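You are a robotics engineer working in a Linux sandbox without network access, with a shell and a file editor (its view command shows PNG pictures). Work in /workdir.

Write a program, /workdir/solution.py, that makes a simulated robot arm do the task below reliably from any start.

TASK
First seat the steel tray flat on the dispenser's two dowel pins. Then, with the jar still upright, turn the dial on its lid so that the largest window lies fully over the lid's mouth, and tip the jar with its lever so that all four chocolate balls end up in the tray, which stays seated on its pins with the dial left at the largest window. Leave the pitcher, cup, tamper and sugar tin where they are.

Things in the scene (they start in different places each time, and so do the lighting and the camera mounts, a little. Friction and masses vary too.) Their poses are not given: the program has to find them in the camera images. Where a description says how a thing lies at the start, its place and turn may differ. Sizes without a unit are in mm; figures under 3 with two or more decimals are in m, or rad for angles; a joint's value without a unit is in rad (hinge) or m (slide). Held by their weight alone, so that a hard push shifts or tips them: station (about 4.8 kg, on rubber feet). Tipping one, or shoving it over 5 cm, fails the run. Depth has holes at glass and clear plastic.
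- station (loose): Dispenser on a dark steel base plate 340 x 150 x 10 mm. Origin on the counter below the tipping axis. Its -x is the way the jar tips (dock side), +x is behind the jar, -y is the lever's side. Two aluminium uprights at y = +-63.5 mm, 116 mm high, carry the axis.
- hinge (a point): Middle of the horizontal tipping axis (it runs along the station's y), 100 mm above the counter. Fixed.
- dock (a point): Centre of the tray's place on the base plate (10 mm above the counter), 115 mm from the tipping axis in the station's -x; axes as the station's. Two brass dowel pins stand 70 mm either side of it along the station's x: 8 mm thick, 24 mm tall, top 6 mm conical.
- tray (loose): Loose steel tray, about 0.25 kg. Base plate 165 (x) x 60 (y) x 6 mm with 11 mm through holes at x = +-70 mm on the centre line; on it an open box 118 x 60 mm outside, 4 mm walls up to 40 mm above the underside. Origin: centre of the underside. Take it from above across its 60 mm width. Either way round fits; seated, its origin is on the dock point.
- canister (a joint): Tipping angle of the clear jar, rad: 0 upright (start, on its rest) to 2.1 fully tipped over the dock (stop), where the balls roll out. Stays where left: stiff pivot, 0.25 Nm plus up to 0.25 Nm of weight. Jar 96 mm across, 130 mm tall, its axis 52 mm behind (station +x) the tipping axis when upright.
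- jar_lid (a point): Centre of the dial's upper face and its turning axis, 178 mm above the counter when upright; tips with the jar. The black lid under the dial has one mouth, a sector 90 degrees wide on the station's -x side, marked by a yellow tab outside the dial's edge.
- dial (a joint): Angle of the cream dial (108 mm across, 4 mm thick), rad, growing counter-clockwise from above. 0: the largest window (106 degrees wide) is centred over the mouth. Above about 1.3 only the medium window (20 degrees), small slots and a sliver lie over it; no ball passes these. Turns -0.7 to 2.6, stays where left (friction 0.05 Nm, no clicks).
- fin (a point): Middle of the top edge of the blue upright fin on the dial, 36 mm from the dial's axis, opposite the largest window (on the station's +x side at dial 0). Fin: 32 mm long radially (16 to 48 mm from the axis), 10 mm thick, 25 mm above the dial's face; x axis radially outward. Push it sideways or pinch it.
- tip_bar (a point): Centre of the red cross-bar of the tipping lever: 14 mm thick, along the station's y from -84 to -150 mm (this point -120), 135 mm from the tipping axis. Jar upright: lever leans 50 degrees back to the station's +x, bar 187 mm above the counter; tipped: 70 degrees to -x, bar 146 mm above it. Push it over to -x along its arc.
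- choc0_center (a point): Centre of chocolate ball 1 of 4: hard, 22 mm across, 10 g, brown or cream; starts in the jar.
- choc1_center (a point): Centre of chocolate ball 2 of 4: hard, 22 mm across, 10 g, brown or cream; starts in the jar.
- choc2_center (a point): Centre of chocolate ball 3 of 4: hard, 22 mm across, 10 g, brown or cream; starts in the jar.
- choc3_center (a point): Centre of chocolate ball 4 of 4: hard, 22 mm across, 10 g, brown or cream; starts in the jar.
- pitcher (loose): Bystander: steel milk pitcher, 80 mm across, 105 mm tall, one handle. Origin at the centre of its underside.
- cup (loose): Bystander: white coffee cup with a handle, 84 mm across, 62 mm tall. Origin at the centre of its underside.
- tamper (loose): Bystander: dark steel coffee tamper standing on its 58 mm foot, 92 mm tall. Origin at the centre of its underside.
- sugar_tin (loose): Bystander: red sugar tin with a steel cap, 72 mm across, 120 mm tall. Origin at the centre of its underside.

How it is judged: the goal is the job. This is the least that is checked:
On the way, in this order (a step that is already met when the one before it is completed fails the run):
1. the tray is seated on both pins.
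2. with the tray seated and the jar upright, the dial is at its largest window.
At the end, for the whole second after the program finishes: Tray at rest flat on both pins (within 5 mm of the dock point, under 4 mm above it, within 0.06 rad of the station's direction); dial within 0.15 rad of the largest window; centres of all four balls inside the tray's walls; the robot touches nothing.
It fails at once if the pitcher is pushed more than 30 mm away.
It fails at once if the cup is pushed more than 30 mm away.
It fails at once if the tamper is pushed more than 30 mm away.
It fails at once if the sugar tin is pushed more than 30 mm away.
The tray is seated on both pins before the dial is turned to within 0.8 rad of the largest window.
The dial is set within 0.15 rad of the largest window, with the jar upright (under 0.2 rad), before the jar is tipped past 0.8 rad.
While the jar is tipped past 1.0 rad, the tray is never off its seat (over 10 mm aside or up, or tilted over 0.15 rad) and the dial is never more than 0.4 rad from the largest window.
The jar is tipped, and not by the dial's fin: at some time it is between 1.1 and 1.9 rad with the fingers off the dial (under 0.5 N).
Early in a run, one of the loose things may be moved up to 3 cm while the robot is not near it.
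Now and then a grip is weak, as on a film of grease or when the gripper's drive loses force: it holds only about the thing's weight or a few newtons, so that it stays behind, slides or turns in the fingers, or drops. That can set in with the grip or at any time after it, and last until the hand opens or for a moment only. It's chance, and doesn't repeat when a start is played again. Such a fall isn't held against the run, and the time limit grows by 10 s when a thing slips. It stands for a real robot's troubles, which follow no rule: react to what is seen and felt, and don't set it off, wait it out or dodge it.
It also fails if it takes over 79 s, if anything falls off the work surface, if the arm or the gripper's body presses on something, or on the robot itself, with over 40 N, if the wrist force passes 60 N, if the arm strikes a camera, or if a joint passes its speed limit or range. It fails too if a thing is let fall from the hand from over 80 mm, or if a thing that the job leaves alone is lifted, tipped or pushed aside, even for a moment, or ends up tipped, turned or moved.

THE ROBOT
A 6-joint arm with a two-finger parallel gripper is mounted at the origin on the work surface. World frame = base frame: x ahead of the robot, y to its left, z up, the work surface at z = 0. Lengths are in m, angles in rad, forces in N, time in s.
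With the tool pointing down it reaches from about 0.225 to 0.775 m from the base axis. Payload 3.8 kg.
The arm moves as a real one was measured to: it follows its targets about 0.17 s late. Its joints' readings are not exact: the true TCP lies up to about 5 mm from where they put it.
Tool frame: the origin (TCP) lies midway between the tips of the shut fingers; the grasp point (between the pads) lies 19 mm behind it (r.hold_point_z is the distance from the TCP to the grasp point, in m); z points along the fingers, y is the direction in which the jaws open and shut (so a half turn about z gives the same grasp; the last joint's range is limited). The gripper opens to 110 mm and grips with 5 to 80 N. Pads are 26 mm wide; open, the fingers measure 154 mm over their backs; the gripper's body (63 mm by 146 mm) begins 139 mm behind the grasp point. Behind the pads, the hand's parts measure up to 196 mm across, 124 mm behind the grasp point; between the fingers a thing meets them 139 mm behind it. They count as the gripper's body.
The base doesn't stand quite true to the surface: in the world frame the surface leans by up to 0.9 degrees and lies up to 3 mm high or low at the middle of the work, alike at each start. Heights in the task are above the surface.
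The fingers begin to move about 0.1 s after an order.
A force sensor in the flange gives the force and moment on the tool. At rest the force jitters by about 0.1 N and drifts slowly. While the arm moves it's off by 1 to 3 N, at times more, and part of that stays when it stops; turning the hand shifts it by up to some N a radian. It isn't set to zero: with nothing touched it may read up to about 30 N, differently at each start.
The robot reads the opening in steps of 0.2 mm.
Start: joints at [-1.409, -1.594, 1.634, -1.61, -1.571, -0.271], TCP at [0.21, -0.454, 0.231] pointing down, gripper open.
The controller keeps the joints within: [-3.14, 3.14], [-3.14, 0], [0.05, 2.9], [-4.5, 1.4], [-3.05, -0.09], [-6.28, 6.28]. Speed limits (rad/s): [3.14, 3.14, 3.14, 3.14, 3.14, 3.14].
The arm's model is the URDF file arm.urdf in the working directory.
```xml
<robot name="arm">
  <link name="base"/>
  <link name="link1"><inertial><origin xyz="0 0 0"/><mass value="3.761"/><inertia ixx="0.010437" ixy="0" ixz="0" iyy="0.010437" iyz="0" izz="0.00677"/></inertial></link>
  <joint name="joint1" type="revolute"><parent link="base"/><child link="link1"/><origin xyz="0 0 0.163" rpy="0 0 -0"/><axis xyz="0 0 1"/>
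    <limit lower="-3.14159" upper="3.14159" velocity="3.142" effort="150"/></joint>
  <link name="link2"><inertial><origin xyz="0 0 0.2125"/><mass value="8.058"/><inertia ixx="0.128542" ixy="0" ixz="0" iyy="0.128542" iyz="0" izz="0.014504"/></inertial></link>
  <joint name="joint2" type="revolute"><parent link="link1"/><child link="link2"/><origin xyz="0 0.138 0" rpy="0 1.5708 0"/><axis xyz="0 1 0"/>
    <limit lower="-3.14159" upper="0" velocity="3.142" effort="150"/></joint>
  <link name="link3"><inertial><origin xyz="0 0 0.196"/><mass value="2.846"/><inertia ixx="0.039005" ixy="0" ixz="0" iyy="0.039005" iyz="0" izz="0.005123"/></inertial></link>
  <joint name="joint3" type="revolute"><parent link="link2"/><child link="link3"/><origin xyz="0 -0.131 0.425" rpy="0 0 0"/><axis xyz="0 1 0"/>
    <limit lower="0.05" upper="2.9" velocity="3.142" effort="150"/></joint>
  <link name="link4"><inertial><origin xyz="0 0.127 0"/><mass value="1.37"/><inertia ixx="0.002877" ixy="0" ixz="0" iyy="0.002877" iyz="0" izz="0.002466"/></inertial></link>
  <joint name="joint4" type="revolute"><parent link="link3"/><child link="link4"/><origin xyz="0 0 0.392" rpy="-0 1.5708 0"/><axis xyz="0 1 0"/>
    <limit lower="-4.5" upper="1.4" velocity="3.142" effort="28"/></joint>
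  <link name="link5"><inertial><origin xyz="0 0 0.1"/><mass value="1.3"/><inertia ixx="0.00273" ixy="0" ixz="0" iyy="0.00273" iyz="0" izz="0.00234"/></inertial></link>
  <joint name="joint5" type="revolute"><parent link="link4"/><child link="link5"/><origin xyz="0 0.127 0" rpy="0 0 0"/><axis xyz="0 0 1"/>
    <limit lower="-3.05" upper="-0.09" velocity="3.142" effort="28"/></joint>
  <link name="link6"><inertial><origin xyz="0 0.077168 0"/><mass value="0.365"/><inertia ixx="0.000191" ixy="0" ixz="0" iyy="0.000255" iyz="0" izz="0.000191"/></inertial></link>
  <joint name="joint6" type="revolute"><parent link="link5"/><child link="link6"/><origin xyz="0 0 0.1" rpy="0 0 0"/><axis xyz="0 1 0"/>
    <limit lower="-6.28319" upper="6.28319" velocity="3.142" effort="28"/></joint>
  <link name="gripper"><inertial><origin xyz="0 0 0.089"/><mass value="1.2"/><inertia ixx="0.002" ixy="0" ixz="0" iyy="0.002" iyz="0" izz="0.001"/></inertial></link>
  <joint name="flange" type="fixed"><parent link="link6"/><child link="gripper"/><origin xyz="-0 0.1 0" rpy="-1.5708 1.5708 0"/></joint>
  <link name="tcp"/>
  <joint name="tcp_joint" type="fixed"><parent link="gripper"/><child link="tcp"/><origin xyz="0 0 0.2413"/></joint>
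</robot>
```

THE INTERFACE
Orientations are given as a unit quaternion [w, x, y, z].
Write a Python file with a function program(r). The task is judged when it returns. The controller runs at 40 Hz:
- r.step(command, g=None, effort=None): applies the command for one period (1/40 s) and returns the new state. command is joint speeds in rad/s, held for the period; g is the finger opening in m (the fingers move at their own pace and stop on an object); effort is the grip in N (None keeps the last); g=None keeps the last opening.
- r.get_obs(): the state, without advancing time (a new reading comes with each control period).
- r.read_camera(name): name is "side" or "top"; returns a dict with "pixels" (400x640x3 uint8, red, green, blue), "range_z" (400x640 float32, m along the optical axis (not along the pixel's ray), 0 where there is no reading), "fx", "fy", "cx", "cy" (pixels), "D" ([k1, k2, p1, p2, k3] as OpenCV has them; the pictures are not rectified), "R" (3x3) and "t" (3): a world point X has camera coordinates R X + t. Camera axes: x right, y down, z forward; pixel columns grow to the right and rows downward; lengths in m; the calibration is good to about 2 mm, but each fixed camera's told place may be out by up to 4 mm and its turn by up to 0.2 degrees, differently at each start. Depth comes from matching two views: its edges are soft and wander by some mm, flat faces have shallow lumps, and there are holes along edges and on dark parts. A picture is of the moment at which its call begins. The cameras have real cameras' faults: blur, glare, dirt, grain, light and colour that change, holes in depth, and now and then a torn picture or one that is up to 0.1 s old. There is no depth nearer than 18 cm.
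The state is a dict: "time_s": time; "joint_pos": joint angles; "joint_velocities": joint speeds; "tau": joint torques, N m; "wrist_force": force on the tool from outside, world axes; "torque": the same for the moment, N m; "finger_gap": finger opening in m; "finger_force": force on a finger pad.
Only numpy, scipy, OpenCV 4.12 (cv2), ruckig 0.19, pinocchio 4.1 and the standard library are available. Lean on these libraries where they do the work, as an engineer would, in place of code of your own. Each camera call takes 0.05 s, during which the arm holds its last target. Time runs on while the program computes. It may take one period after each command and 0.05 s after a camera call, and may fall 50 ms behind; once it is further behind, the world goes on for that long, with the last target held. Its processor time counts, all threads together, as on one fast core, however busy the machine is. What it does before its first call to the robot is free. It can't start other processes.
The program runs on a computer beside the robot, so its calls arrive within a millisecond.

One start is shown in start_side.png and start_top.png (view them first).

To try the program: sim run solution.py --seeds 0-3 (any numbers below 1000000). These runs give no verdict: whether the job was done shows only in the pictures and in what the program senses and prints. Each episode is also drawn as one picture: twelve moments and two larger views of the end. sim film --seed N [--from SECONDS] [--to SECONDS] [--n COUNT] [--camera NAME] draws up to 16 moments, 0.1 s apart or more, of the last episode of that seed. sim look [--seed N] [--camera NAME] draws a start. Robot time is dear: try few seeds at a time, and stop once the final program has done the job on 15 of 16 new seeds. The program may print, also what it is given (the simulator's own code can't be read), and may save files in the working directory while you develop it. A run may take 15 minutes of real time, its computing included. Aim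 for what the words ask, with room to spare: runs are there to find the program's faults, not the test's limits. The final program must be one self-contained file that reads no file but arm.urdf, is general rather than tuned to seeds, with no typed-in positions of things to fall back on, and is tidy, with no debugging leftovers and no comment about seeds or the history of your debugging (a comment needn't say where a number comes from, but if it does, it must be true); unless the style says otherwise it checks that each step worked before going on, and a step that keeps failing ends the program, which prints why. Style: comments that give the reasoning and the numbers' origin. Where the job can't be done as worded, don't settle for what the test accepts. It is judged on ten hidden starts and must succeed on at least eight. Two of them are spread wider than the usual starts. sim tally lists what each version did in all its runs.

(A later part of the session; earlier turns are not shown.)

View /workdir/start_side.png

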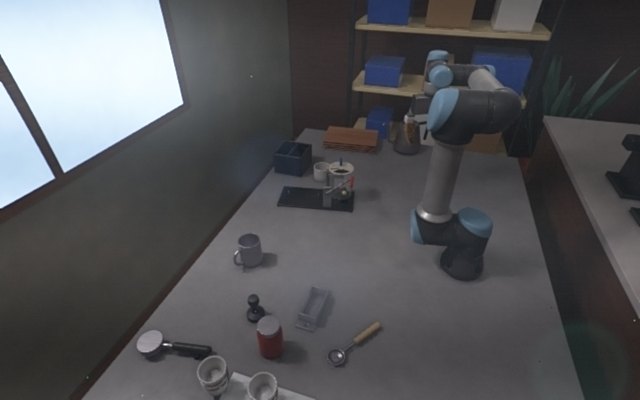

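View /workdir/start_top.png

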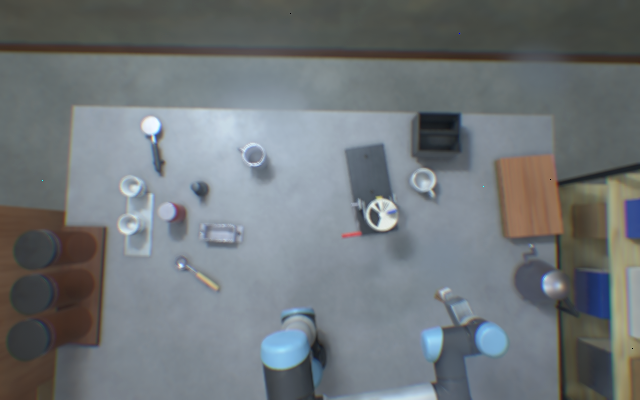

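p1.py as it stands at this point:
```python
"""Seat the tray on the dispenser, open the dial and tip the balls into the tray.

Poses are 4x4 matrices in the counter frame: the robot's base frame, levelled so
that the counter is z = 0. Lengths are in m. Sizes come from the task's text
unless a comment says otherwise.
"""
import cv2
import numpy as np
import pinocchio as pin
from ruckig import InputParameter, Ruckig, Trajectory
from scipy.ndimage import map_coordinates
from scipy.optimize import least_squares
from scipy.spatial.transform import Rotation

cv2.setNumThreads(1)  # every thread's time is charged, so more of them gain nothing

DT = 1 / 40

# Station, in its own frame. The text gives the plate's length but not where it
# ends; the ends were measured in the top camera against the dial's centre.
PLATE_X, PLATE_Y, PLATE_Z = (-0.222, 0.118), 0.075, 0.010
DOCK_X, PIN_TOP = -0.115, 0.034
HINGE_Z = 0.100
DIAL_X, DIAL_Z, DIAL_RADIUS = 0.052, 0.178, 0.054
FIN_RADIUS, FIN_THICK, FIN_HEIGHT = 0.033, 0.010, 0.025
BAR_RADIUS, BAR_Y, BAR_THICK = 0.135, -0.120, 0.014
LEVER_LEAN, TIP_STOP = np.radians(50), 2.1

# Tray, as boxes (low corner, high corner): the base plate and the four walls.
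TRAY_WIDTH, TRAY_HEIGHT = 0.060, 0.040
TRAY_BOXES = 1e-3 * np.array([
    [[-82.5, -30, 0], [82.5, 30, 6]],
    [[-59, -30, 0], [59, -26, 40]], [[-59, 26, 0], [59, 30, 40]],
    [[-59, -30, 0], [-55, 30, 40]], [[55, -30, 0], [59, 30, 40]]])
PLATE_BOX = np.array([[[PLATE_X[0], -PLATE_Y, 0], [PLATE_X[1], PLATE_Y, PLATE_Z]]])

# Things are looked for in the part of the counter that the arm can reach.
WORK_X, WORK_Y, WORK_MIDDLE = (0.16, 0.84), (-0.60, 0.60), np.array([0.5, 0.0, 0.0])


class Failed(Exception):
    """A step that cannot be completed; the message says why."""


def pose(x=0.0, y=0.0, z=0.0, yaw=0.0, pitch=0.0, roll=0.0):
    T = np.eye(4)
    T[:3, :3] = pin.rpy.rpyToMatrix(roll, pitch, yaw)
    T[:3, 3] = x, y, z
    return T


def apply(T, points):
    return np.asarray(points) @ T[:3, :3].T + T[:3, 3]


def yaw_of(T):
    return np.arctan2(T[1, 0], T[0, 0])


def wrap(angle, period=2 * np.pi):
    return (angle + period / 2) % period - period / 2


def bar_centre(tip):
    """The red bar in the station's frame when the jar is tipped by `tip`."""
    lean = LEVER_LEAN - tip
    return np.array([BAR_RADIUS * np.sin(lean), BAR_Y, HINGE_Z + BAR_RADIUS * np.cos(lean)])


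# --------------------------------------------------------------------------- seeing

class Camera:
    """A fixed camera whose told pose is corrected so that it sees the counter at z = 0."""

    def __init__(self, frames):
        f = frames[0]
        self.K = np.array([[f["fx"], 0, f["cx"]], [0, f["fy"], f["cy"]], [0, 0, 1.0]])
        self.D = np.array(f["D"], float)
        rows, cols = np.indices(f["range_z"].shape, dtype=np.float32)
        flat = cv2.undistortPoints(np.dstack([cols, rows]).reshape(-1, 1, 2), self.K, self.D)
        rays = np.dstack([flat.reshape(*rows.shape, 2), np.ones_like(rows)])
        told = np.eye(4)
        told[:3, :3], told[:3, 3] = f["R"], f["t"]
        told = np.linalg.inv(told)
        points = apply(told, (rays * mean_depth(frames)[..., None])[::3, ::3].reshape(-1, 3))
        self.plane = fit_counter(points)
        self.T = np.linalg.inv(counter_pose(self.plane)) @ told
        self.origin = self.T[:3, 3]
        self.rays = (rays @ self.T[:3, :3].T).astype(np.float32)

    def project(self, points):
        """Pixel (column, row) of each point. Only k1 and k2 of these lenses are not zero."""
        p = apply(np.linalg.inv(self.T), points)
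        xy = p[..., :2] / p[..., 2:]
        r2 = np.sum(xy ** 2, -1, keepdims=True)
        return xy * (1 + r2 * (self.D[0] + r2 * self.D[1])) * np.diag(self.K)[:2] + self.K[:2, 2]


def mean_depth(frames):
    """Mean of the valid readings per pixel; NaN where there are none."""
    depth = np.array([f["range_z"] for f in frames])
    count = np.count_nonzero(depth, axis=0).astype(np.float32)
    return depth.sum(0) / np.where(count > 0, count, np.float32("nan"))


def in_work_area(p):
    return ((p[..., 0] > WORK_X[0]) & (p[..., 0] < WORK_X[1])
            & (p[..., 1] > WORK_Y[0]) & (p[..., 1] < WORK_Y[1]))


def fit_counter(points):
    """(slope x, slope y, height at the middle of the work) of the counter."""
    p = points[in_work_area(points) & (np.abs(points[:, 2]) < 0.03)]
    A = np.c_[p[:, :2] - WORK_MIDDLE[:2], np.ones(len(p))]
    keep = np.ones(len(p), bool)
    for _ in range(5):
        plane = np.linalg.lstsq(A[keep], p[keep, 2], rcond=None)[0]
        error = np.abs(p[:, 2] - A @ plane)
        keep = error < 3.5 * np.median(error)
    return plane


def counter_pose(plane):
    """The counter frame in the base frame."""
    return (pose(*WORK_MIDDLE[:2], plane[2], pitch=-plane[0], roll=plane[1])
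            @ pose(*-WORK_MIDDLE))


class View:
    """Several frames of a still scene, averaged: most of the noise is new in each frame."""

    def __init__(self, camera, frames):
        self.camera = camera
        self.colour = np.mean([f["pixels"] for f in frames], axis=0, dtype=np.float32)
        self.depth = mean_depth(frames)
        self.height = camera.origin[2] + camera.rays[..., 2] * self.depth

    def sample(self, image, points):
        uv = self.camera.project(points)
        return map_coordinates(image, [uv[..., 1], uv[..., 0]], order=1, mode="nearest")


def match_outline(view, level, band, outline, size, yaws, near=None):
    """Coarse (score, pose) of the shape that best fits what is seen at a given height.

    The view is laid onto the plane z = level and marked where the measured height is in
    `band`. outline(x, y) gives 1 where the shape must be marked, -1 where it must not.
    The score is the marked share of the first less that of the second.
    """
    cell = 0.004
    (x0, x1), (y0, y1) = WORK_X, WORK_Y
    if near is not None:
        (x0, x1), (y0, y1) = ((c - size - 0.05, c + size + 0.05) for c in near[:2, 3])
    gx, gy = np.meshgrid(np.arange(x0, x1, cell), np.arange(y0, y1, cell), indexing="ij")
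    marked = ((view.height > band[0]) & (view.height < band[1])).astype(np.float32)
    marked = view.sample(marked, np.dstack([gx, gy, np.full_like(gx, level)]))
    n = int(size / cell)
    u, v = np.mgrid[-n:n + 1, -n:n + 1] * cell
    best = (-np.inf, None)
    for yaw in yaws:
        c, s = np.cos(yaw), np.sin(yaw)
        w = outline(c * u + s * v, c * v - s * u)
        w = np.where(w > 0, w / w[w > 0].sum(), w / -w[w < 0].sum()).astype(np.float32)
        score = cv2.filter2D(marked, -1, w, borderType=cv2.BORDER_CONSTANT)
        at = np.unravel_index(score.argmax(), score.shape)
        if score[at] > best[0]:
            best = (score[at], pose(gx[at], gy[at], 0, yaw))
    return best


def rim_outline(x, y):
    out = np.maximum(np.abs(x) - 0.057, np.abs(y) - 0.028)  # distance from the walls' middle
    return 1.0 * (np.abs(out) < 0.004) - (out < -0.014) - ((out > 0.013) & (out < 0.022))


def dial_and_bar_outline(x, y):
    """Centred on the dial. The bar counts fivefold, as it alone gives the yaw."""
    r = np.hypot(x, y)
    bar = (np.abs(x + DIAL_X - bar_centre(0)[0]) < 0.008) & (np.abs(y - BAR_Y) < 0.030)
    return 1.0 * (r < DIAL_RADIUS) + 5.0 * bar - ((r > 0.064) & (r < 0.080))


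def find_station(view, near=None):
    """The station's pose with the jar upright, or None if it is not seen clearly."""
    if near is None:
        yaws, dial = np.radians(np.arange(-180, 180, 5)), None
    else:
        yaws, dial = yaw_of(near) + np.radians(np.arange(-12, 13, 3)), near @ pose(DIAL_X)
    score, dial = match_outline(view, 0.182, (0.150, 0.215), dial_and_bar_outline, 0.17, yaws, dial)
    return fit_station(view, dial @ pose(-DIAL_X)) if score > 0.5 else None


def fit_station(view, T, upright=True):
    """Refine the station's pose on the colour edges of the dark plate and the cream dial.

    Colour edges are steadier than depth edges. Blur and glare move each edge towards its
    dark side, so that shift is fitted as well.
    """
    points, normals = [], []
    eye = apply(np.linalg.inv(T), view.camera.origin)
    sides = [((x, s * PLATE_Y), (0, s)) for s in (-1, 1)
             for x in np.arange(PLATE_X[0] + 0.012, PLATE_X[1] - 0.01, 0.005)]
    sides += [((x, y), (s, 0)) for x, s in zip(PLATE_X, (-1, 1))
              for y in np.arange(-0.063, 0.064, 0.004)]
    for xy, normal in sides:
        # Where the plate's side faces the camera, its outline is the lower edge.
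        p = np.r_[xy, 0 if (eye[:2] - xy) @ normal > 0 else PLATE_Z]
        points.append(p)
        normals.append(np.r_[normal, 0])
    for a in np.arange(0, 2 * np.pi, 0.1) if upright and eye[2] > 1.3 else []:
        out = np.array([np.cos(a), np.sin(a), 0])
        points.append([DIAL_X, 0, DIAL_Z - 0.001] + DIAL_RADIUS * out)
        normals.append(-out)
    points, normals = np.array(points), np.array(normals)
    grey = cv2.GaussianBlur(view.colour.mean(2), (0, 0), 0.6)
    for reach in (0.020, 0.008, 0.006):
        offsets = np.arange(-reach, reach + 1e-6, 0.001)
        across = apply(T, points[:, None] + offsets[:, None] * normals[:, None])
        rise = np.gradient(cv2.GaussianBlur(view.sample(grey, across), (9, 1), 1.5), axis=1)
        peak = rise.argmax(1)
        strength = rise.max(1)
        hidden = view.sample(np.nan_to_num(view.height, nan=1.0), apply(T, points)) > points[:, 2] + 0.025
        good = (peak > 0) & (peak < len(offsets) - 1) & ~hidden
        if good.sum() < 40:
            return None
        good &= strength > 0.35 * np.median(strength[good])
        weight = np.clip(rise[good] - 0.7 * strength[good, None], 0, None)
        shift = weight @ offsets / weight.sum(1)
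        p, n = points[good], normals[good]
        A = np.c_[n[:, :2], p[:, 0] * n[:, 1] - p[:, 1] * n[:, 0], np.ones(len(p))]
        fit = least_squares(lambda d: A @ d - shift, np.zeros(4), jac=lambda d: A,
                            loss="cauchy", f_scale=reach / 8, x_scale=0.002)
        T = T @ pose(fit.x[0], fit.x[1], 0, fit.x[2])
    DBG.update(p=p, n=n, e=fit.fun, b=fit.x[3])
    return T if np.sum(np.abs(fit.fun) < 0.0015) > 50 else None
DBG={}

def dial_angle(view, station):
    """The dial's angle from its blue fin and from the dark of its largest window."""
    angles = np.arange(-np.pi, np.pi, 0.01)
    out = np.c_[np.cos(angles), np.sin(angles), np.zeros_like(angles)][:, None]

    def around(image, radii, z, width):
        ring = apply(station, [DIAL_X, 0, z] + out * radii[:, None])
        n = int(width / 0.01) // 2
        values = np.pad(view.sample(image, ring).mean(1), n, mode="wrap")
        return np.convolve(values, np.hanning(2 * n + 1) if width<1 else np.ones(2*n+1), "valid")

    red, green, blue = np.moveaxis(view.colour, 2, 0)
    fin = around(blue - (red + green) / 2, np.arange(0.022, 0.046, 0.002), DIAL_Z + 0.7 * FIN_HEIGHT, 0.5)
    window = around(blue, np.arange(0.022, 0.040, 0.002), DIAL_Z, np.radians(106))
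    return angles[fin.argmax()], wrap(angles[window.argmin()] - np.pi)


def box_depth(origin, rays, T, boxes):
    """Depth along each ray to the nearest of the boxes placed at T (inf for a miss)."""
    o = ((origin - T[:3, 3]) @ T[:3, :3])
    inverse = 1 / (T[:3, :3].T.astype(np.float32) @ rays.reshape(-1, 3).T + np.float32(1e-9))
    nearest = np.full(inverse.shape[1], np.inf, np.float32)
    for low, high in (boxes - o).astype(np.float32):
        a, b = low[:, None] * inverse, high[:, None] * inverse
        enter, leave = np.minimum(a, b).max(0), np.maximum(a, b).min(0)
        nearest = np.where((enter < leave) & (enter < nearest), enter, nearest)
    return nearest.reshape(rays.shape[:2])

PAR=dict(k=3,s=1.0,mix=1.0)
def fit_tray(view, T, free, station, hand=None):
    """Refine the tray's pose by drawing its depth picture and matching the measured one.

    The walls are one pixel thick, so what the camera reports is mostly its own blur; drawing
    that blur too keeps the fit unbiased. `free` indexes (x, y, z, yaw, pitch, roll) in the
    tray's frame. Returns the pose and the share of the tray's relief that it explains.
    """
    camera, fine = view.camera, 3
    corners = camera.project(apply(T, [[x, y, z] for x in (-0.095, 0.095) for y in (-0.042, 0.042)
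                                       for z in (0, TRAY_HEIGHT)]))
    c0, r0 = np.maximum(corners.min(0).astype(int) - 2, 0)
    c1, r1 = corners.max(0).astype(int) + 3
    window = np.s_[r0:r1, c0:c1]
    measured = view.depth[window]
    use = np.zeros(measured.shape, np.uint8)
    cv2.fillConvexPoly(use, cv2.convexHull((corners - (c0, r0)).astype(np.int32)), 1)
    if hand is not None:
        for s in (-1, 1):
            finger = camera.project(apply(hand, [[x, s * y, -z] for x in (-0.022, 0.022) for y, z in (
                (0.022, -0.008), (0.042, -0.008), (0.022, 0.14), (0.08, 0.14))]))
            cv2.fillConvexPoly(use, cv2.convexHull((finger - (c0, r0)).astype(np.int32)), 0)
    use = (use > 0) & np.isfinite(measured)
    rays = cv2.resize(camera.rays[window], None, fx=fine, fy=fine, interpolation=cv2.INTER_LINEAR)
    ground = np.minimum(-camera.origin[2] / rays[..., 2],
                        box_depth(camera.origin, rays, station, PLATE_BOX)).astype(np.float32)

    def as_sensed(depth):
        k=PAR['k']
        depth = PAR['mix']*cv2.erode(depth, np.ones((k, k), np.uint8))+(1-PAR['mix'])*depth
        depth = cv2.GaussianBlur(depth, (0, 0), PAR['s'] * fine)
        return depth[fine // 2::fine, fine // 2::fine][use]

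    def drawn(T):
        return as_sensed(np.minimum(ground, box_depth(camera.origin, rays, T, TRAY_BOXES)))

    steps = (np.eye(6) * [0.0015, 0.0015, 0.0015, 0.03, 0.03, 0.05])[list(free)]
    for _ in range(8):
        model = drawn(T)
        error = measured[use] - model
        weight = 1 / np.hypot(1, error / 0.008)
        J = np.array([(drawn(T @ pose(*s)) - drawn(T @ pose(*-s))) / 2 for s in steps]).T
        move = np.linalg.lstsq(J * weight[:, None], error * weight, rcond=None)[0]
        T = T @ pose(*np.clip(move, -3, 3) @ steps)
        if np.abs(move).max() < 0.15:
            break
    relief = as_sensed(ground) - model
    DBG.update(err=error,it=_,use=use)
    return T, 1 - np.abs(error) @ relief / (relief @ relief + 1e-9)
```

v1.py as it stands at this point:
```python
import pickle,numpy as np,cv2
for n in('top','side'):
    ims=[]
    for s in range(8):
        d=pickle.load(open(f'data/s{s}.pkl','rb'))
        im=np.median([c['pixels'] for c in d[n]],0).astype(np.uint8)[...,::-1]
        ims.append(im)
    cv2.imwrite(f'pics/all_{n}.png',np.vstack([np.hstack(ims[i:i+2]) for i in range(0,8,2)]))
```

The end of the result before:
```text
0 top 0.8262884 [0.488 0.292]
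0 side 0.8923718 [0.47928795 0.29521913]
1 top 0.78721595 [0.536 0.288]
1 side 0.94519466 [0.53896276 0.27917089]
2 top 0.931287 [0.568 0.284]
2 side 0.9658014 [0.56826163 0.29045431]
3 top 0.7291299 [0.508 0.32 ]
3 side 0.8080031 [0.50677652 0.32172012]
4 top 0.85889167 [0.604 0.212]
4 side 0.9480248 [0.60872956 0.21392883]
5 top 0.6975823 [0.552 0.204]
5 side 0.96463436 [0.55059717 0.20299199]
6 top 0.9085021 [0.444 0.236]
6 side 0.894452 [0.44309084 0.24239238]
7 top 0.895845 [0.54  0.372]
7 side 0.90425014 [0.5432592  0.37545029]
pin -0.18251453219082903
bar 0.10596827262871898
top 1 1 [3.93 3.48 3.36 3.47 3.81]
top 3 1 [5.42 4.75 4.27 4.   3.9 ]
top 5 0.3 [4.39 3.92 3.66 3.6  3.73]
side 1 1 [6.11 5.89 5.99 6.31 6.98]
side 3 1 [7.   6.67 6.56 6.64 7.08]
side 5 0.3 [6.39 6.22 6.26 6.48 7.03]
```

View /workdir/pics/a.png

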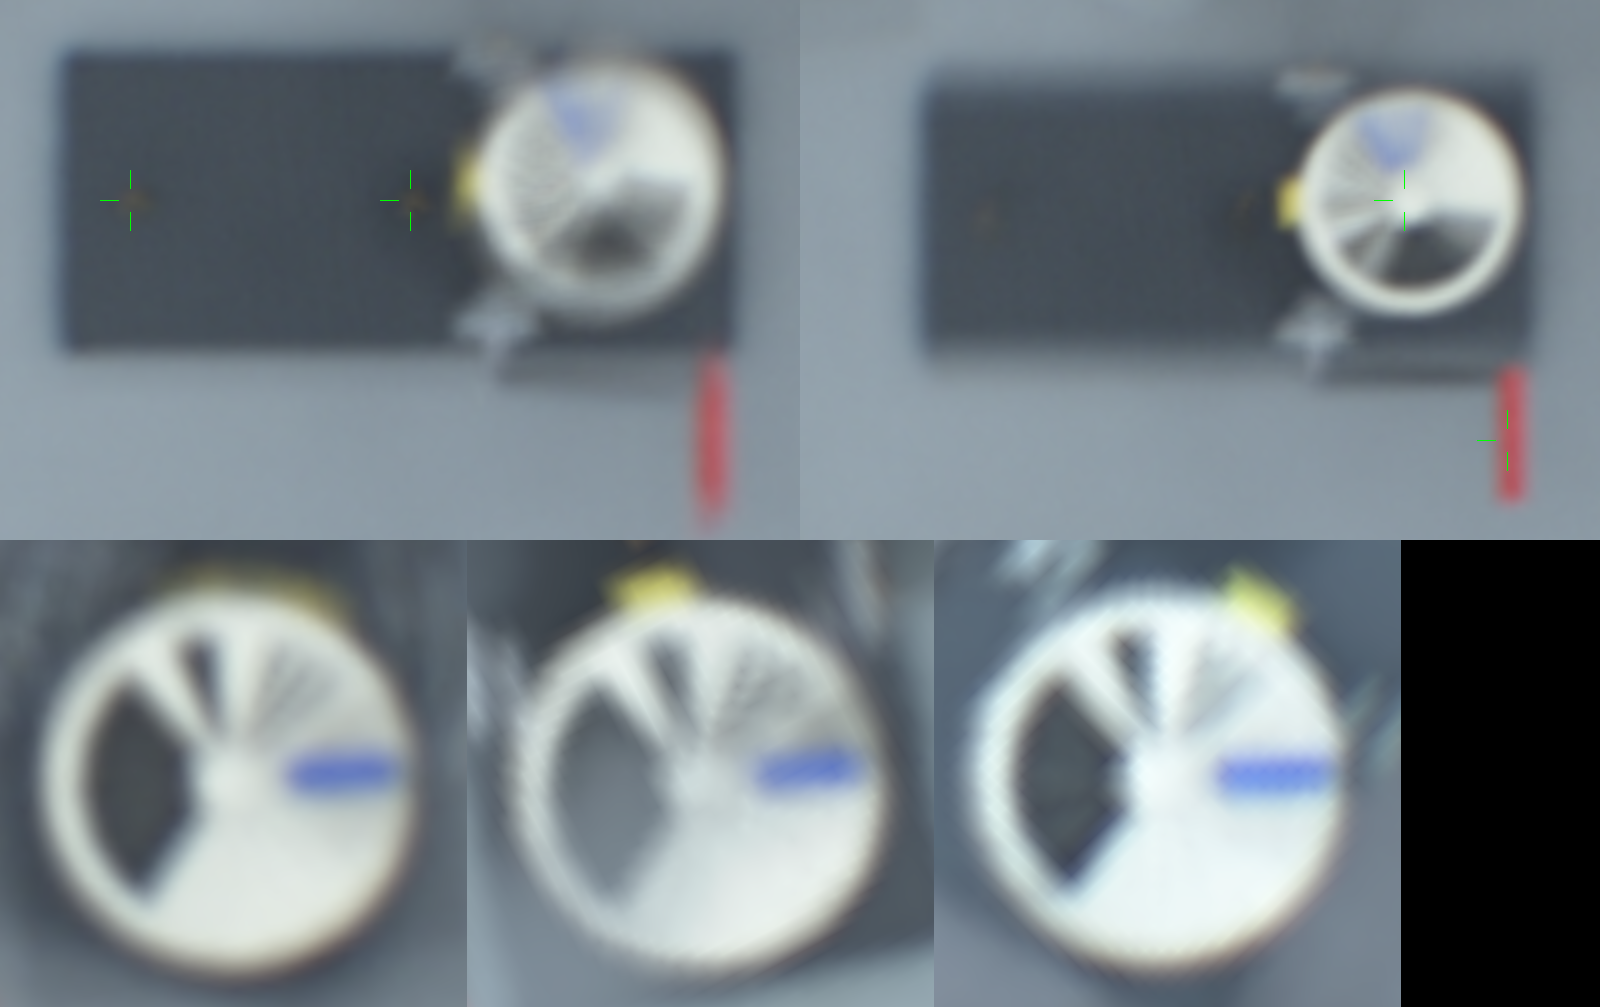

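```bash
cd /workdir; python3 - <<'E'
s=open('p1.py').read()
def rep(a,b):
    global s
    assert a in s,a
    s=s.replace(a,b)
rep("(-0.222, 0.118)","(-0.225, 0.115)")
rep("measured in the top camera against the dial's centre.","measured in top pictures against the pins and the bar.")
rep("def fit_station(view, T, upright=True):","def fit_station(view, T):")
rep(" of the dark plate and the cream dial."," of its dark plate; None if they don't fit.")
a=s.index("    for a in np.arange(0, 2 * np.pi, 0.1)"); b=s.index("    points, normals = np.array(points)")
s=s[:a]+s[b:]
rep("    DBG.update(p=p, n=n, e=fit.fun, b=fit.x[3])\n","");rep("DBG={}\n","\n")
rep("    DBG.update(err=error,it=_,use=use)\n","");rep("PAR=dict(k=3,s=1.0,mix=1.0)\n","\n")
rep("""        k=PAR['k']
        depth = PAR['mix']*cv2.erode(depth, np.ones((k, k), np.uint8))+(1-PAR['mix'])*depth
""","")
rep("PAR['s'] * fine","DEPTH_BLUR * fine")
rep("DT = 1 / 40\n","DT = 1 / 40\nDEPTH_BLUR = 1.1  # pixels; the value that matched recorded depth pictures of the tray best\n")
rep("[[x, s * y, -z] for","[[x, s * y, z] for")
rep("def fit_tray(view, T, free, station, hand=None):","def fit_tray(view, guesses, free, station, hand=None):")
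rep("""    corners = camera.project(apply(T, [[x, y, z] for x in (-0.095, 0.095) for y in (-0.042, 0.042)
                                       for z in (0, TRAY_HEIGHT)]))
""","""    box = [[x, y, z] for x in (-0.092, 0.092) for y in (-0.040, 0.040) for z in (0, TRAY_HEIGHT)]
    corners = camera.project(np.vstack([apply(T, box) for T in guesses]))
""")
rep("    steps = (np.eye(6)","""    if use.sum() < 100:
        return guesses[0], 0.0
    T = min(guesses, key=lambda T: np.log1p(((measured[use] - drawn(T)) / 0.008) ** 2).sum())
    steps = (np.eye(6)""")
s+='''

def find_tray(view, station):
    """The pose of the tray wherever it lies, or None."""
    yaws, found = np.radians(np.arange(0, 180, 6)), []
    score, T = match_outline(view, 0.032, (0.013, 0.045), rim_outline, 0.095, yaws)
    found.append(T)
    # After a fall it may lie higher and askew: on the plate, across its edge or on the pins.
    for lift in (0.010, 0.022, 0.034):
        band = (lift + 0.014, lift + 0.045)
        score, T = match_outline(view, lift + 0.032, band, rim_outline, 0.095, yaws,
                                 station @ pose(DOCK_X), 0.14)
        if score > 0.3:
            found.append(pose(z=lift) @ T)
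    fits = [fit_tray(view, [T @ pose(pitch=a) for a in (0, -0.15, 0.15)], range(6), station)
            for T in found]
    T, quality = max(fits, key=lambda fit: fit[1])
    print('tray fits', [round(f[1], 2) for f in fits], np.round(T[:3, 3], 4), np.round(pin.rpy.matrixToRpy(T[:3,:3]),3))
    if quality < 0.6:
        return None
    if T[2, 3] < 0.005 and tilt_of(T) < 0.1:  # on the counter, so its height and tilt are known
        T = fit_tray(view, [pose(*T[:2, 3], 0, yaw_of(T))], (0, 1, 3), station)[0]
    return T


def tray_is_seated(views, stations):
    """Off its seat the tray rests on a pin's top, so at least 12 mm up and tilted, or well aside."""
    errors = []
    for view, station in zip(views, stations):
        dock = station @ pose(DOCK_X, 0, PLATE_Z)
        guesses = [dock @ pose(z=z, pitch=a) for z, a in ((0, 0), (0.024, 0), (0.012, 0.17), (0.012, -0.17))]
        T, quality = fit_tray(view, guesses, (0, 1, 2, 4), station)
        offset = np.linalg.inv(dock) @ T
        errors.append([*offset[:3, 3], tilt_of(offset), quality])
    print('seat errors', np.round(errors, 4).tolist())
    x, y, z, tilt, quality = np.mean(errors, axis=0)
    return quality > 0.5 and np.hypot(x, y) < 0.006 and z < 0.006 and tilt < 0.08


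def obstacles(view, tray):
    """Tops of all that stands on the counter but the tray, one point per 8 mm cell."""
    arm = cv2.dilate((view.height > LOOK[2] - 0.02).astype(np.uint8), np.ones((9, 9), np.uint8))
    keep = (view.height > 0.02) & (arm == 0)
    p = view.camera.origin + view.camera.rays[keep] * view.depth[keep, None]
    local = apply(np.linalg.inv(tray), p)
    own = np.all(np.abs(local) < (0.092, 0.043, 0.055), axis=1)
    p = p[in_work_area(p) & ~own & (np.hypot(p[:, 0], p[:, 1]) > 0.24)]  # not the robot's shoulder
    p = p[np.argsort(-p[:, 2])]
    return p[np.unique(np.round(p[:, :2] / 0.008), axis=0, return_index=True)[1]]


# --------------------------------------------------------------------------- planning

def clearance(points, poses, gap, tray_below=None):
    """Least level distance from obstacles to the upright hand at any of poses (x, y, z, yaw).

    Each point stands for a column down to the counter. The hand only widens upwards, so it
    comes nearest at the column's top. tray_below is how far a held tray reaches below the TCP.
    """
    x, y, z, yaw = np.atleast_2d(poses).T[..., None]
    dx, dy, up = points[:, 0] - x, points[:, 1] - y, points[:, 2] - z + 0.008
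    u = np.abs(np.cos(yaw) * dx + np.sin(yaw) * dy)
    v = np.abs(np.cos(yaw) * dy - np.sin(yaw) * dx)

    def distance(half_u, half_v, reaches):
        a, b = u - half_u, v - half_v
        d = np.hypot(np.maximum(a, 0), np.maximum(b, 0)) + np.minimum(np.maximum(a, b), 0)
        return d.min(where=reaches, initial=1.0)

    # The fingers are wedges: pointed, 22 mm thick at most along the pads, 43 mm at the root.
    back = gap / 2 + np.interp(up, (0, 0.05, 0.125), (0.008, 0.022, 0.043))
    body = up > 0.150
    least = distance(np.where(up > 0.125, 0.032, 0.013), np.where(body, np.maximum(back, 0.073), back), up > 0)
    if tray_below is not None:
        least = min(least, distance(0.0825, 0.030, up > -tray_below - 0.012))
    return least


def plan_grasp(tray, points):
    """Hand pose and opening that leave most room both to the tray and to its neighbours."""
    options = []
    for along in np.arange(-3, 4) * 0.012:
        for aside in (0, -0.004, 0.004):
            for gap in (0.076, 0.082, 0.090):
                p = apply(tray, [along, aside, GRASP_HEIGHT])
                room = min(clearance(points, [*p, yaw_of(tray)], gap),
                           (gap - TRAY_WIDTH) / 2 - abs(aside))
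                options.append((room - 0.1 * abs(along), room, pose(*p, yaw_of(tray)), gap))
    _, room, hand, gap = max(options, key=lambda option: option[0])
    print('grasp room', round(room, 4), gap, np.round(apply(np.linalg.inv(tray), hand[:3, 3]), 3))
    if room < 0:
        raise Failed("there is no room for the fingers beside the tray")
    return hand, gap


def plan_carry(start, goal, points):
    """Tray poses from start to goal, by one corner at most, low if there is room.

    A tray that slips from low down lands flat and near; so height costs more than a detour.
    """
    a, b = start[:2, 3], goal[:2, 3]
    points = points[np.linalg.norm(points[:, :2] - (a + b) / 2, axis=1) < np.linalg.norm(b - a) / 2 + 0.25]
    turn = wrap(yaw_of(goal) - yaw_of(start), np.pi)
    across = np.array([a[1] - b[1], b[0] - a[0]]) / (np.linalg.norm(b - a) + 1e-9)
    # The ends are given, so the way between is only asked to have as much room as they have.
    ends = [clearance(points, [*T[:2, 3], CARRY_HEIGHTS[0] + GRASP_HEIGHT, yaw_of(T)], TRAY_WIDTH, GRASP_HEIGHT)
            for T in (start, goal)]
    s = np.linspace(0, 1, 9)[1:, None]
    wanted = np.minimum(0.045, np.minimum(ends[0] + 0.12 * s[:, 0] / 2, ends[1] + 0.12 * (1 - s[:, 0])))
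    for z in CARRY_HEIGHTS:
        options = []
        for total in (turn, turn - np.copysign(np.pi, turn)):
            for share, aside, turned in product((0.3, 0.65), (0, -0.05, 0.05, -0.1, 0.1), (0, 0.5, 1)):
                ends_and_corner = np.array([
                    [*a, z, yaw_of(start)],
                    [*(a + share * (b - a) + aside * across), z, yaw_of(start) + turned * total],
                    [*b, z, yaw_of(start) + total]])
                legs = np.diff(ends_and_corner, axis=0)
                length = np.maximum(np.linalg.norm(legs[:, :2], axis=1), 0.2 * np.abs(legs[:, 3])).sum()
                if abs(total) < 2.2 and 0.27 < np.hypot(*ends_and_corner[1, :2]) < 0.77:
                    options.append((length, ends_and_corner))
        for _, path in sorted(options, key=lambda option: option[0]):
            steps = np.linspace(path[:-1], path[1:], 12).transpose(1, 0, 2).reshape(-1, 4)
            away = [np.linalg.norm(steps[:, :2] - end, axis=1) for end in (a, b)]
            wanted = np.minimum(0.045, np.minimum(ends[0] + 0.2 * away[0], ends[1] + 0.2 * away[1]))
            if all(clearance(points, step + (0, 0, GRASP_HEIGHT, 0), TRAY_WIDTH, GRASP_HEIGHT) > 0.8 * room - 0.001
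                   for step, room in zip(steps, wanted)):
                return [pose(*p) for p in path]
    raise Failed("there is no free way from the tray to the dock")


# --------------------------------------------------------------------------- moving

class Arm:
    """Moves the hand: the TCP's frame turned over, so that z is up and y is the jaws' way."""

    def __init__(self, r):
        self.model = pin.buildModelFromUrdf("arm.urdf")
        self.data = self.model.createData()
        self.tcp = self.model.getFrameId("tcp")
        self.r, self.obs = r, r.get_obs()
        self.q = self.obs["joint_pos"].copy()  # the controller's target: the sum of our commands
        self.counter = np.eye(4)
        self.loads = deque(maxlen=8)

    def hand_at(self, q):
        pin.framesForwardKinematics(self.model, self.data, q)
        return np.linalg.inv(self.counter) @ self.data.oMf[self.tcp].homogeneous @ pose(roll=np.pi)

    @property
    def target(self):
        return self.hand_at(self.q)

    @property
    def actual(self):
        return self.hand_at(self.obs["joint_pos"])

    @property
    def gap(self):
        return self.obs["finger_gap"]

    def load(self, periods=2):
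        """Force and moment on the hand, with the sensor's offset, averaged over some periods."""
        return np.mean(list(self.loads)[-periods:], axis=0)

    def solve(self, hand):
        """Joint angles for a pose near the present target."""
        goal, q = self.counter @ hand @ pose(roll=np.pi), self.q.copy()
        for _ in range(30):
            J = pin.computeFrameJacobian(self.model, self.data, q, self.tcp, pin.LOCAL_WORLD_ALIGNED)
            now = self.data.oMf[self.tcp]
            error = np.r_[goal[:3, 3] - now.translation, pin.log3(goal[:3, :3] @ now.rotation.T)]
            if np.abs(error).max() < 1e-6:
                break
            change = np.linalg.solve(J.T @ J + 1e-5 * np.eye(6), J.T @ error)
            q += change / max(1, np.abs(change).max() / 0.1)
        inside = np.all((q > self.model.lowerPositionLimit + 0.03) & (q < self.model.upperPositionLimit - 0.03))
        if np.abs(error).max() > 1e-3 or not inside:
            raise Failed(f"the arm cannot reach {np.round(hand[:3, 3], 3)}")
        return q

    def step(self, hand=None, gap=None, effort=None):
        speed = np.zeros(6) if hand is None else (self.solve(hand) - self.q) / DT
        speed /= max(1, np.abs(speed).max() / 2.6)  # a sixth under the joints' limit
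        self.obs = self.r.step(speed, gap, effort)
        self.q += speed * DT
        self.loads.append(np.r_[self.obs["wrist_force"], self.obs["torque"]])

    def wait(self, seconds, gap=None, effort=None):
        for _ in range(round(seconds / DT)):
            self.step(None, gap, effort)

    def halt(self):
        """Stop where the arm is now, dropping the part of the move that it still lags behind."""
        self.step(self.actual)

    def follow(self, path, duration, gap=None, stop=None):
        """Run along path(0..1), taking `duration` s at full speed; False if stop() ended it."""
        limits = InputParameter(1)
        limits.target_position = [max(duration, 1e-3)]
        limits.max_velocity, limits.max_acceleration, limits.max_jerk = [1], [4], [40]
        timing = Trajectory(1)
        Ruckig(1).calculate(limits, timing)
        for t in np.arange(DT, timing.duration + DT, DT):
            done = timing.at_time(min(t, timing.duration))[0][0] / limits.target_position[0]
            self.step(path(done), gap)
            if stop and stop():
                return False
        return True

    def move(self, goal, speed=0.5, turn_speed=2.0, gap=None, stop=None):
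        """Straight to a hand pose."""
        start = self.target
        shift, turn = goal[:3, 3] - start[:3, 3], pin.log3(goal[:3, :3] @ start[:3, :3].T)

        def path(s):
            T = pose(*start[:3, 3] + s * shift)
            T[:3, :3] = pin.exp3(s * turn) @ start[:3, :3]
            return T

        duration = max(np.linalg.norm(shift) / speed, np.linalg.norm(turn) / turn_speed)
        return self.follow(path, duration, gap, stop)

    def lower(self, goal, speed, force, gap=None):
        """Move, but halt and return False when the force changes by more than `force`."""
        zero = self.load(4)[:3]
        arrived = self.move(goal, speed, gap=gap, stop=lambda: np.linalg.norm(self.load(1)[:3] - zero) > force)
        if not arrived:
            self.halt()
        return arrived

    def half_turn(self, hand):
        """No turn or a half turn: whichever of the two equal grasps is nearer, sparing joint 6."""
        def cost(yaw):
            turn = wrap(yaw_of(hand) + yaw - yaw_of(self.target))
            return abs(turn) + 3 * max(0, abs(self.q[5] - turn) - 2.0)
        return pose(yaw=min((0, np.pi), key=cost))

    def rise(self):
        now = self.target
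        if now[2, 3] < TRAVEL_HEIGHT - 0.001:
            self.move(pose(*now[:2, 3], TRAVEL_HEIGHT, yaw_of(now)), 0.4)


# --------------------------------------------------------------------------- the job

class Job:
    def __init__(self, r):
        self.r, self.arm = r, Arm(r)
        self.cameras = {}
        self.top = self.side = None
        self.station = self.station_side = None  # as each camera sees it
        self.felt_y = 0.0  # where the hand felt the station, less where the top camera saw it

    def view(self, name, count):
        frames = [self.r.read_camera(name) for _ in range(count)]
        if name not in self.cameras:
            self.cameras[name] = Camera(frames)
        return View(self.cameras[name], frames)

    def park(self):
        """Go to where the arm hides nothing from either camera."""
        self.arm.rise()
        parked = pose(*LOOK)
        self.arm.move(parked @ self.arm.half_turn(parked))
        self.arm.wait(0.1)

    def survey(self):
        """Park, take both views and find the station with its jar upright."""
        self.park()
        for _ in range(3):
            first = not self.cameras
            self.top, self.side = self.view("top", 6), self.view("side", 3)
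            if first:
                self.arm.counter = counter_pose(np.mean([c.plane for c in self.cameras.values()], axis=0))
            station = find_station(self.top, self.station)
            if station is not None:
                self.station = station
                self.station_side = fit_station(self.side, station)
                if self.station_side is None:
                    self.station_side = station
                print('t %.1f' % self.arm.obs['time_s'], 'station', np.round(station[:2, 3], 4), round(yaw_of(station), 4), 'side-top', np.round((self.station_side - station)[:2, 3], 4), 'dial', np.round(dial_angle(self.top, station), 3))
                return
        raise Failed("the station is not to be seen")

    def felt_station(self):
        return self.station @ pose(y=self.felt_y)

    # ---- the tray

    def seat_tray(self):
        self.survey()
        for attempt in range(5):
            trouble = self.try_seating()
            self.arm.wait(0.0)
            self.survey()
            if tray_is_seated((self.top, self.side), (self.station, self.station_side)):
                return
            print("Seating the tray:", trouble or "the cameras do not see it on its seat")
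        raise Failed("the tray could not be seated")

    def try_seating(self):
        """One pick and place. Returns what went wrong, if anything; ends with the hand open."""
        arm = self.arm
        tray = find_tray(self.top, self.station)
        if tray is None:
            return "it is not to be seen the right way up"
        points = obstacles(self.top, tray)
        hand, gap = plan_grasp(tray, points)
        hand = hand @ arm.half_turn(hand)
        # The tray waits 25 mm short of the dock, clear of the jar even if the station was nudged.
        path = plan_carry(tray, self.station @ pose(DOCK_X - 0.025), points)
        trouble = self.pick(tray, hand, gap)
        if not trouble:
            # Closing centres the tray between the pads and squares it to them.
            held = np.linalg.inv(hand) @ tray
            held = pose(held[0, 3], 0, held[2, 3], np.round(yaw_of(held) / np.pi) * np.pi, np.arcsin(-held[2, 0]))
            trouble = self.carry(path, held) or self.place(held)
        arm.wait(0.3, gap=gap)
        if not trouble:
            self.touch_plate()
        return trouble

    def pick(self, tray, hand, gap):
        arm = self.arm
        arm.move(pose(*hand[:2, 3], TRAVEL_HEIGHT, yaw_of(hand)), gap=gap)
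        arm.move(pose(z=0.11) @ hand, 0.4)
        # The tray may have been moved since the survey. The arm now hides it from above, so
        # compare two side views: that way the cameras' own disagreement drops out.
        guess = self.station_side @ np.linalg.inv(self.station) @ tray
        before, quality = fit_tray(self.side, [guess], (0, 1, 3), self.station_side)
        now, quality_now = fit_tray(self.view("side", 3), [before], (0, 1, 3), self.station_side, arm.target)
        moved = np.linalg.inv(before) @ now
        print('t %.1f' % arm.obs['time_s'], 'hover', round(quality, 2), round(quality_now, 2), np.round(moved[:2, 3], 4), round(yaw_of(moved), 3))
        if quality_now < quality - 0.3 or np.linalg.norm(moved[:2, 3]) > 0.005 or abs(yaw_of(moved)) > 0.1:
            return "it was moved"
        arm.move(pose(z=0.042) @ hand, 0.25)
        arm.wait(0.15)
        if not arm.lower(hand, 0.04, 6):
            return "a finger met something on the way down"
        arm.wait(0.1)
        arm.wait(0.35, gap=0.0, effort=10)  # gently first: one pad arrives early and drags the tray
        arm.wait(0.25, effort=TRAY_GRIP)
        print('t %.1f' % arm.obs['time_s'], 'grip', arm.gap, arm.obs['finger_force'])
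        return "the fingers missed it" if self.lost() else None

    def lost(self):
        return abs(self.arm.gap - TRAY_WIDTH) > 0.006

    def carry(self, path, held):
        arm = self.arm
        to_hand = np.linalg.inv(held)
        if path[-1][2, 3] > CARRY_HEIGHTS[0]:
            path = path + [pose(z=CARRY_HEIGHTS[0] - path[-1][2, 3]) @ path[-1]]
        for i, tray in enumerate(path):
            if not arm.move(tray @ to_hand, 0.3 if i else 0.12, 1.5, stop=self.lost):
                # Brake without a jolt to the fallen tray: the lag alone takes 0.17 s.
                arm.wait(0.1)
                return "it slipped out of the fingers"
        arm.wait(0.3)

    def place(self, held):
        """Line the tray up with the pins by the side camera, then put it down by feel.

        Cameras and joints together are out by up to 10 mm, twice what the pins' cones catch.
        Seeing tray and station in one picture removes nearly all of that.
        """
        arm = self.arm
        view, hand = self.view("side", 5), arm.target
        station = find_station(view, self.station_side)
        if station is None:
            station = self.station_side
        to_side = pose(*(self.station_side - self.station)[:3, 3])
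        expected = to_side @ hand @ held
        guesses = [expected @ pose(x, y) for x, y in product((0, -0.006, 0.006), repeat=2)]
        tray, quality = fit_tray(view, guesses, (0, 1, 2, 4), station, to_side @ hand)
        if quality < 0.7:
            guesses = [expected @ pose(x, 0, z, pitch=a) for x, z, a in product(
                (0, -0.008, 0.008), (0, -0.007, -0.014, -0.021), np.arange(-4, 5) * 0.1)]
            tray, quality = fit_tray(view, guesses, (0, 1, 2, 4), station, to_side @ hand)
        slip = np.linalg.inv(expected) @ tray
        print('t %.1f' % arm.obs['time_s'], 'in hand', round(quality, 2), np.round(slip[:3, 3], 4), round(slip[0, 2], 3), 'station moved', np.round((station - self.station_side)[:2, 3], 4), round(wrap(yaw_of(station) - yaw_of(self.station_side)), 4))
        if self.lost():
            return "it slipped out of the fingers"
        if quality < 0.5:
            tray = expected
        elif abs(slip[2, 3]) < 0.004 and tilt_of(slip) < 0.05:
            # No slip: the height is known better than the camera can tell, which steadies y.
            tray = fit_tray(view, [expected @ pose(*slip[:2, 3])], (0, 1), station, to_side @ hand)[0]
        held = np.linalg.inv(hand) @ pose(*(hand @ held)[:2, 3], tray[2, 3])
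        held[:3, :3] = hand[:3, :3].T @ tray[:3, :3]
        # The top camera's yaw is the better one; the side camera only adds a change in it.
        turned = wrap(yaw_of(station) - yaw_of(self.station_side))
        yaw = yaw_of(self.station) + (turned if abs(turned) > 0.015 else 0)
        yaw = yaw_of(tray) + wrap(yaw - yaw_of(tray), np.pi)
        xy = (hand @ held)[:2, 3] + apply(station, [DOCK_X, 0, 0])[:2] - tray[:2, 3]
        seat = pose(*xy, PLATE_Z, yaw) @ np.linalg.inv(held)
        trouble = self.insert(seat)
        if not trouble:
            station = pose(*(station - self.station_side)[:3, 3]) @ self.station
            self.felt_y = apply(np.linalg.inv(station), arm.actual[:3, 3])[1]
            print('t %.1f' % arm.obs['time_s'], 'seated', np.round(apply(np.linalg.inv(seat), arm.actual[:3, 3]), 4), 'felt_y', round(self.felt_y, 4))
        return trouble

    def insert(self, seat):
        """Press the tray down onto the pins; where it lands on their tops, try 4.5 mm aside."""
        arm = self.arm
        above = PIN_TOP - PLATE_Z + 0.005
        arm.move(pose(z=above + 0.012) @ seat, 0.15)
        rings = [(radius * np.cos(a), radius * np.sin(a)) for radius, count in ((0, 1), (0.0045, 6), (0.009, 10))
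                 for a in np.pi / 2 + np.arange(count) * 2 * np.pi / count]
        for x, y in rings:
            arm.move(pose(z=above) @ seat @ pose(x, y), 0.06)
            arm.wait(0.25)
            height = self.press_down(seat[2, 3])
            print('t %.1f' % arm.obs['time_s'], 'press', round(x, 4), round(y, 4), round(height, 4))
            if self.lost():
                return "it slipped out of the fingers"
            if height < 0.005:
                return None
            arm.move(pose(z=above - height) @ arm.actual, 0.06)
        return "its holes did not find the pins"

    def press_down(self, seat_z):
        """Sink until something holds 7 N, giving way sideways; returns the height over seat_z.

        A fingertip on the counter measured 13 N/mm and the arm lags 0.17 s, so the loop stays
        calm up to about 0.4 mm/s per N.
        """
        arm = self.arm
        zero, hand = arm.load(6), arm.target
        heights, touching = deque(maxlen=14), False
        for _ in range(round(6 / DT)):
            load, height = arm.load() - zero, arm.actual[2, 3] - seat_z
            heights.append(height)
            stalled = len(heights) == heights.maxlen and heights[0] - height < 0.0003 and load[2] > 4
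            if stalled or height < -0.006 or self.lost():
                break
            if load[2] > 3 and not touching:
                hand[2, 3] = seat_z + height - 0.0003  # drop the lag
            touching = load[2] > (2 if touching else 3)
            free_speed = 0.022 if 0.006 < height < 0.016 else 0.010  # faster along the pins' shanks
            down = 0.0004 * (7 - load[2]) if touching else free_speed
            aside = np.clip(0.0006 * dead_band(load[:2], 0.8), -0.006, 0.006)
            hand = pose(*aside * DT, -down * DT) @ hand @ pose(yaw=0.04 * dead_band(load[5], 0.05) * DT)
            arm.step(hand)
        return height

    def touch_plate(self):
        """Find the plate's height with the open fingers: seen heights are out by up to 8 mm."""
        arm = self.arm
        arm.move(pose(z=-0.004) @ arm.target, 0.05)
        if not arm.lower(pose(z=-0.024) @ arm.target, 0.012, 3):
            error = arm.actual[2, 3] + 0.0003 - PLATE_Z
            print('t %.1f' % arm.obs['time_s'], 'plate', round(error, 4))
            if abs(error) < 0.012:
                arm.counter = arm.counter @ pose(z=error)

    # ---- the dial

    def set_dial(self):
        aim = 0.0
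        for attempt in range(4):
            angle = np.mean(dial_angle(self.top, self.station))
            if abs(angle) < 0.07:
                return
            if attempt and abs(angle) < 0.3:
                aim -= angle  # the last push ended this far out
            self.push_fin(angle, aim)
            self.survey()
        raise Failed("the dial could not be set to its largest window")

    def push_fin(self, start, end):
        """Straddle the fin and sweep it round with one pad.

        A pinch would fight the dial's axis over any error in its place; a push cannot.
        """
        arm, gap = self.arm, 0.036
        centre = self.felt_station() @ pose(DIAL_X, 0, DIAL_Z + 0.009)
        lead = np.sign(end - start) * (gap - FIN_THICK) / 2  # puts the trailing pad on the fin's face
        flip = arm.half_turn(centre @ pose(yaw=start))

        def hand(angle, aside):
            return centre @ pose(yaw=angle) @ pose(FIN_RADIUS, aside) @ flip

        arm.move(pose(z=TRAVEL_HEIGHT - centre[2, 3]) @ hand(start, 0), gap=gap)
        arm.move(pose(z=0.026) @ hand(start, 0), 0.2)
        arm.wait(0.2)
        if arm.lower(hand(start, 0), 0.04, 6):
            arm.follow(lambda s: hand(start + s * (end - start), lead * min(1, 2 * s)),
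                       max(abs(end - start) / 1.1, 0.8))
            arm.wait(0.25)
            arm.move(hand(end, lead / 2), 0.1)

    # ---- the jar

    def tip_jar(self):
        arm = self.arm
        station = self.felt_station()
        flip = pose(yaw=np.pi / 2) @ arm.half_turn(station @ pose(yaw=np.pi / 2))
        hand = station @ pose(*bar_centre(0) - (0, 0, 0.020)) @ flip
        arm.move(pose(z=TRAVEL_HEIGHT - hand[2, 3]) @ hand, gap=0.044)
        arm.move(pose(z=0.040) @ hand, 0.2)
        arm.wait(0.2)
        if not arm.lower(hand, 0.05, 6):
            raise Failed("bar")
        arm.wait(0.15)
        zero = arm.load(4)[:3]
        tip, radial, rate = 0.0, 0.0, 0.0
        while tip < TIP_STOP + 0.15:
            lean = LEVER_LEAN - tip
            outward = station[:3, :3] @ [np.sin(lean), 0, np.cos(lean)]
            onward = station[:3, :3] @ [-np.cos(lean), 0, np.sin(lean)]
            force = arm.load()[:3] - zero
            if -force @ onward > (9 if tip > 1.9 else 20):
                arm.halt()
                break
            wanted = np.interp(tip, (0, 1.2, 1.5, 1.95, 2.02), (0.7, 0.7, 0.3, 0.3, 0.1))
            rate = min(wanted, rate + 1.5 * DT)
            tip += rate * DT
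            radial = np.clip(radial + 0.0008 * dead_band(force @ outward, 2) * DT, -0.012, 0.012)
            hand = pose(*radial * outward) @ station @ pose(*bar_centre(tip) - (0, 0, 0.020)) @ flip
            arm.step(hand, np.interp(tip, (0, 0.3, 0.35), (0.044, 0.014, 0)), 10)
            if round(tip / rate / DT) % 8 == 0: print('  tip %.2f rad %.4f gap %.4f ff %.1f Fr %.1f Ft %.1f' % (tip, radial, arm.gap, arm.obs['finger_force'], force @ outward, force @ onward))
        print('t %.1f' % arm.obs['time_s'], 'tip', tip, radial)
        arm.wait(1.0)
        arm.wait(0.3, gap=0.044)
        self.park()
        self.view("top", 6), self.view("side", 4)


def program(r):
    job = Job(r)
    try:
        job.seat_tray()
        job.set_dial()
        job.tip_jar()
    except Failed as reason:
        print("Stopped:", reason)
'''
rep("import cv2\n","from collections import deque\nfrom itertools import product\n\nimport cv2\n")
rep("from scipy.spatial.transform import Rotation\n","")
rep("\n\nclass Failed","""
LOOK = (0.29, -0.03, 0.28)  # near the base, where the arm hides nothing from either camera
TRAVEL_HEIGHT = 0.24  # the fin's top, at 203 mm, is the highest thing in the way
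CARRY_HEIGHTS = (0.06, 0.15, 0.23)  # tray's underside: over the pins, the sugar tin, the fin
GRASP_HEIGHT = 0.015  # fingertips over the tray's underside; leaves 8 mm for error and more
TRAY_GRIP = 50  # N, so that pressing on one pin does not turn the tray between the pads


class Failed""")
rep("def bar_centre","""def tilt_of(T):
    return np.arccos(min(1.0, T[2, 2]))


def dead_band(value, width):
    return value - np.clip(value, -width, width)


def bar_centre""")
rep("size, yaws, near=None):","size, yaws, near=None, reach=0.05):")
rep("(c - size - 0.05, c + size + 0.05)","(c - size - reach, c + size + reach)")
rep("            now = self.data.oMf[self.tcp]\n","            pin.framesForwardKinematics(self.model, self.data, q)\n            now = self.data.oMf[self.tcp]\n")
open('solution.py','w').write(s)
E
cat > dev.py <<'E'
import pickle, numpy as np, traceback
ns={}
exec(compile(open('solution.py').read(),'solution.py','exec'),ns)
class Rec:
    def __init__(s,r): s.r=r; s.obs=[]; s.fr=[]; s.hold_point_z=r.hold_point_z; s.t=0
    def get_obs(s): return s.r.get_obs()
    def step(s,c,g=None,e=None):
        o=s.r.step(c,g,e); s.obs.append((o,np.array(c),g,e)); s.t=o['time_s']; return o
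    def read_camera(s,n):
        f=s.r.read_camera(n); s.fr.append((s.t,n,f)); return f
def program(r):
    R=Rec(r)
    try: ns['program'](R)
    except Exception: print(traceback.format_exc())
    finally:
        k='%d'%abs(R.obs[0][0]['wrist_force'][0]*1e4); print('rec',k,'end',R.t)
        pickle.dump((R.obs,R.fr),open(f'data/r{k}.pkl','wb'))
E
cat > v7.py <<'E'
from solution import *
import pickle,time
for s in range(8):
  d=pickle.load(open(f'data/s{s}.pkl','rb'))
  v=View(Camera(d['top']),d['top']); S=find_station(v); t=time.process_time()
  T=find_tray(v,S); t1=time.process_time(); P=obstacles(v,T); plan_grasp(T,P); t2=time.process_time()
  p=plan_carry(T,S@pose(DOCK_X-.025),P)
  print(s,np.round(dial_angle(v,S),2),len(P),[np.round([*x[:3,3],yaw_of(x)],2).tolist() for x in p],np.round(np.diff([t,t1,t2,time.process_time()]),2))
E
OMP_NUM_THREADS=1 python3 v7.py
```

```text
tray fits [np.float32(0.78)] [ 0.4874  0.2922 -0.0007] [ 0.034 -0.009  2.124]
grasp room 0.015 0.09 [0.    0.    0.015]
0 [1.44 1.46] 915 [[0.49, 0.29, 0.15, 2.12], [0.73, 0.07, 0.15, 2.12], [0.72, -0.12, 0.15, 2.87]] [0.42 0.02 0.08]
tray fits [np.float32(0.82)] [ 0.535   0.2881 -0.0009] [0.025 0.007 1.385]
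grasp room 0.015 0.09 [-0.     0.     0.015]
1 [2.18 2.09] 915 [[0.54, 0.29, 0.06, 1.39], [0.7, 0.04, 0.06, -2.89], [0.73, -0.13, 0.06, -2.89]] [0.3  0.01 0.04]
tray fits [np.float32(0.84)] [0.569  0.2824 0.001 ] [0.026 0.015 2.615]
grasp room 0.015 0.09 [0.    0.    0.015]
2 [1.78 1.42] 870 [[0.57, 0.28, 0.15, 2.62], [0.68, 0.01, 0.15, 2.62], [0.66, -0.16, 0.15, 2.93]] [0.34 0.01 0.06]
tray fits [np.float32(0.75)] [ 0.5088  0.319  -0.    ] [-0.02  -0.013  1.818]
grasp room 0.015 0.09 [0.    0.    0.015]
3 [1.43 1.35] 917 [[0.51, 0.32, 0.06, 1.82], [0.72, 0.08, 0.06, 2.51], [0.7, -0.11, 0.06, -3.09]] [0.37 0.02 0.05]
tray fits [np.float32(0.81)] [ 0.6062  0.2104 -0.0009] [0.008 0.024 2.484]
grasp room 0.015 0.09 [0.    0.    0.015]
4 [2.09 2.12] 960 [[0.61, 0.21, 0.06, 2.49], [0.69, 0.0, 0.06, 2.9], [0.66, -0.12, 0.06, 2.9]] [0.3  0.01 0.02]
tray fits [np.float32(0.79), np.float32(0.24), np.float32(0.46)] [ 0.5528  0.2034 -0.0018] [-0.038  0.003  1.403]
grasp room 0.015 0.09 [0.    0.    0.015]
5 [1.97 1.92] 932 [[0.55, 0.2, 0.06, 1.4], [0.74, -0.07, 0.06, 0.64], [0.69, -0.26, 0.06, -0.12]] [0.61 0.02 0.06]
tray fits [np.float32(0.8)] [4.436e-01 2.356e-01 2.000e-04] [ 0.02   0.033 -0.022]
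grasp room 0.015 0.09 [0.    0.    0.015]
6 [2.02 2.05] 941 [[0.44, 0.24, 0.15, -0.03], [0.68, -0.01, 0.15, -0.03], [0.74, -0.18, 0.15, -0.07]] [0.34 0.02 0.07]
tray fits [np.float32(0.83)] [0.5411 0.3723 0.0015] [-0.031 -0.002  1.602]
grasp room 0.011 0.082 [0.036 0.    0.015]
7 [1.64 1.6 ] 897 [[0.54, 0.37, 0.15, 1.61], [0.72, 0.12, 0.15, 2.3], [0.75, -0.05, 0.15, 2.99]] [0.41 0.01 0.04]
```

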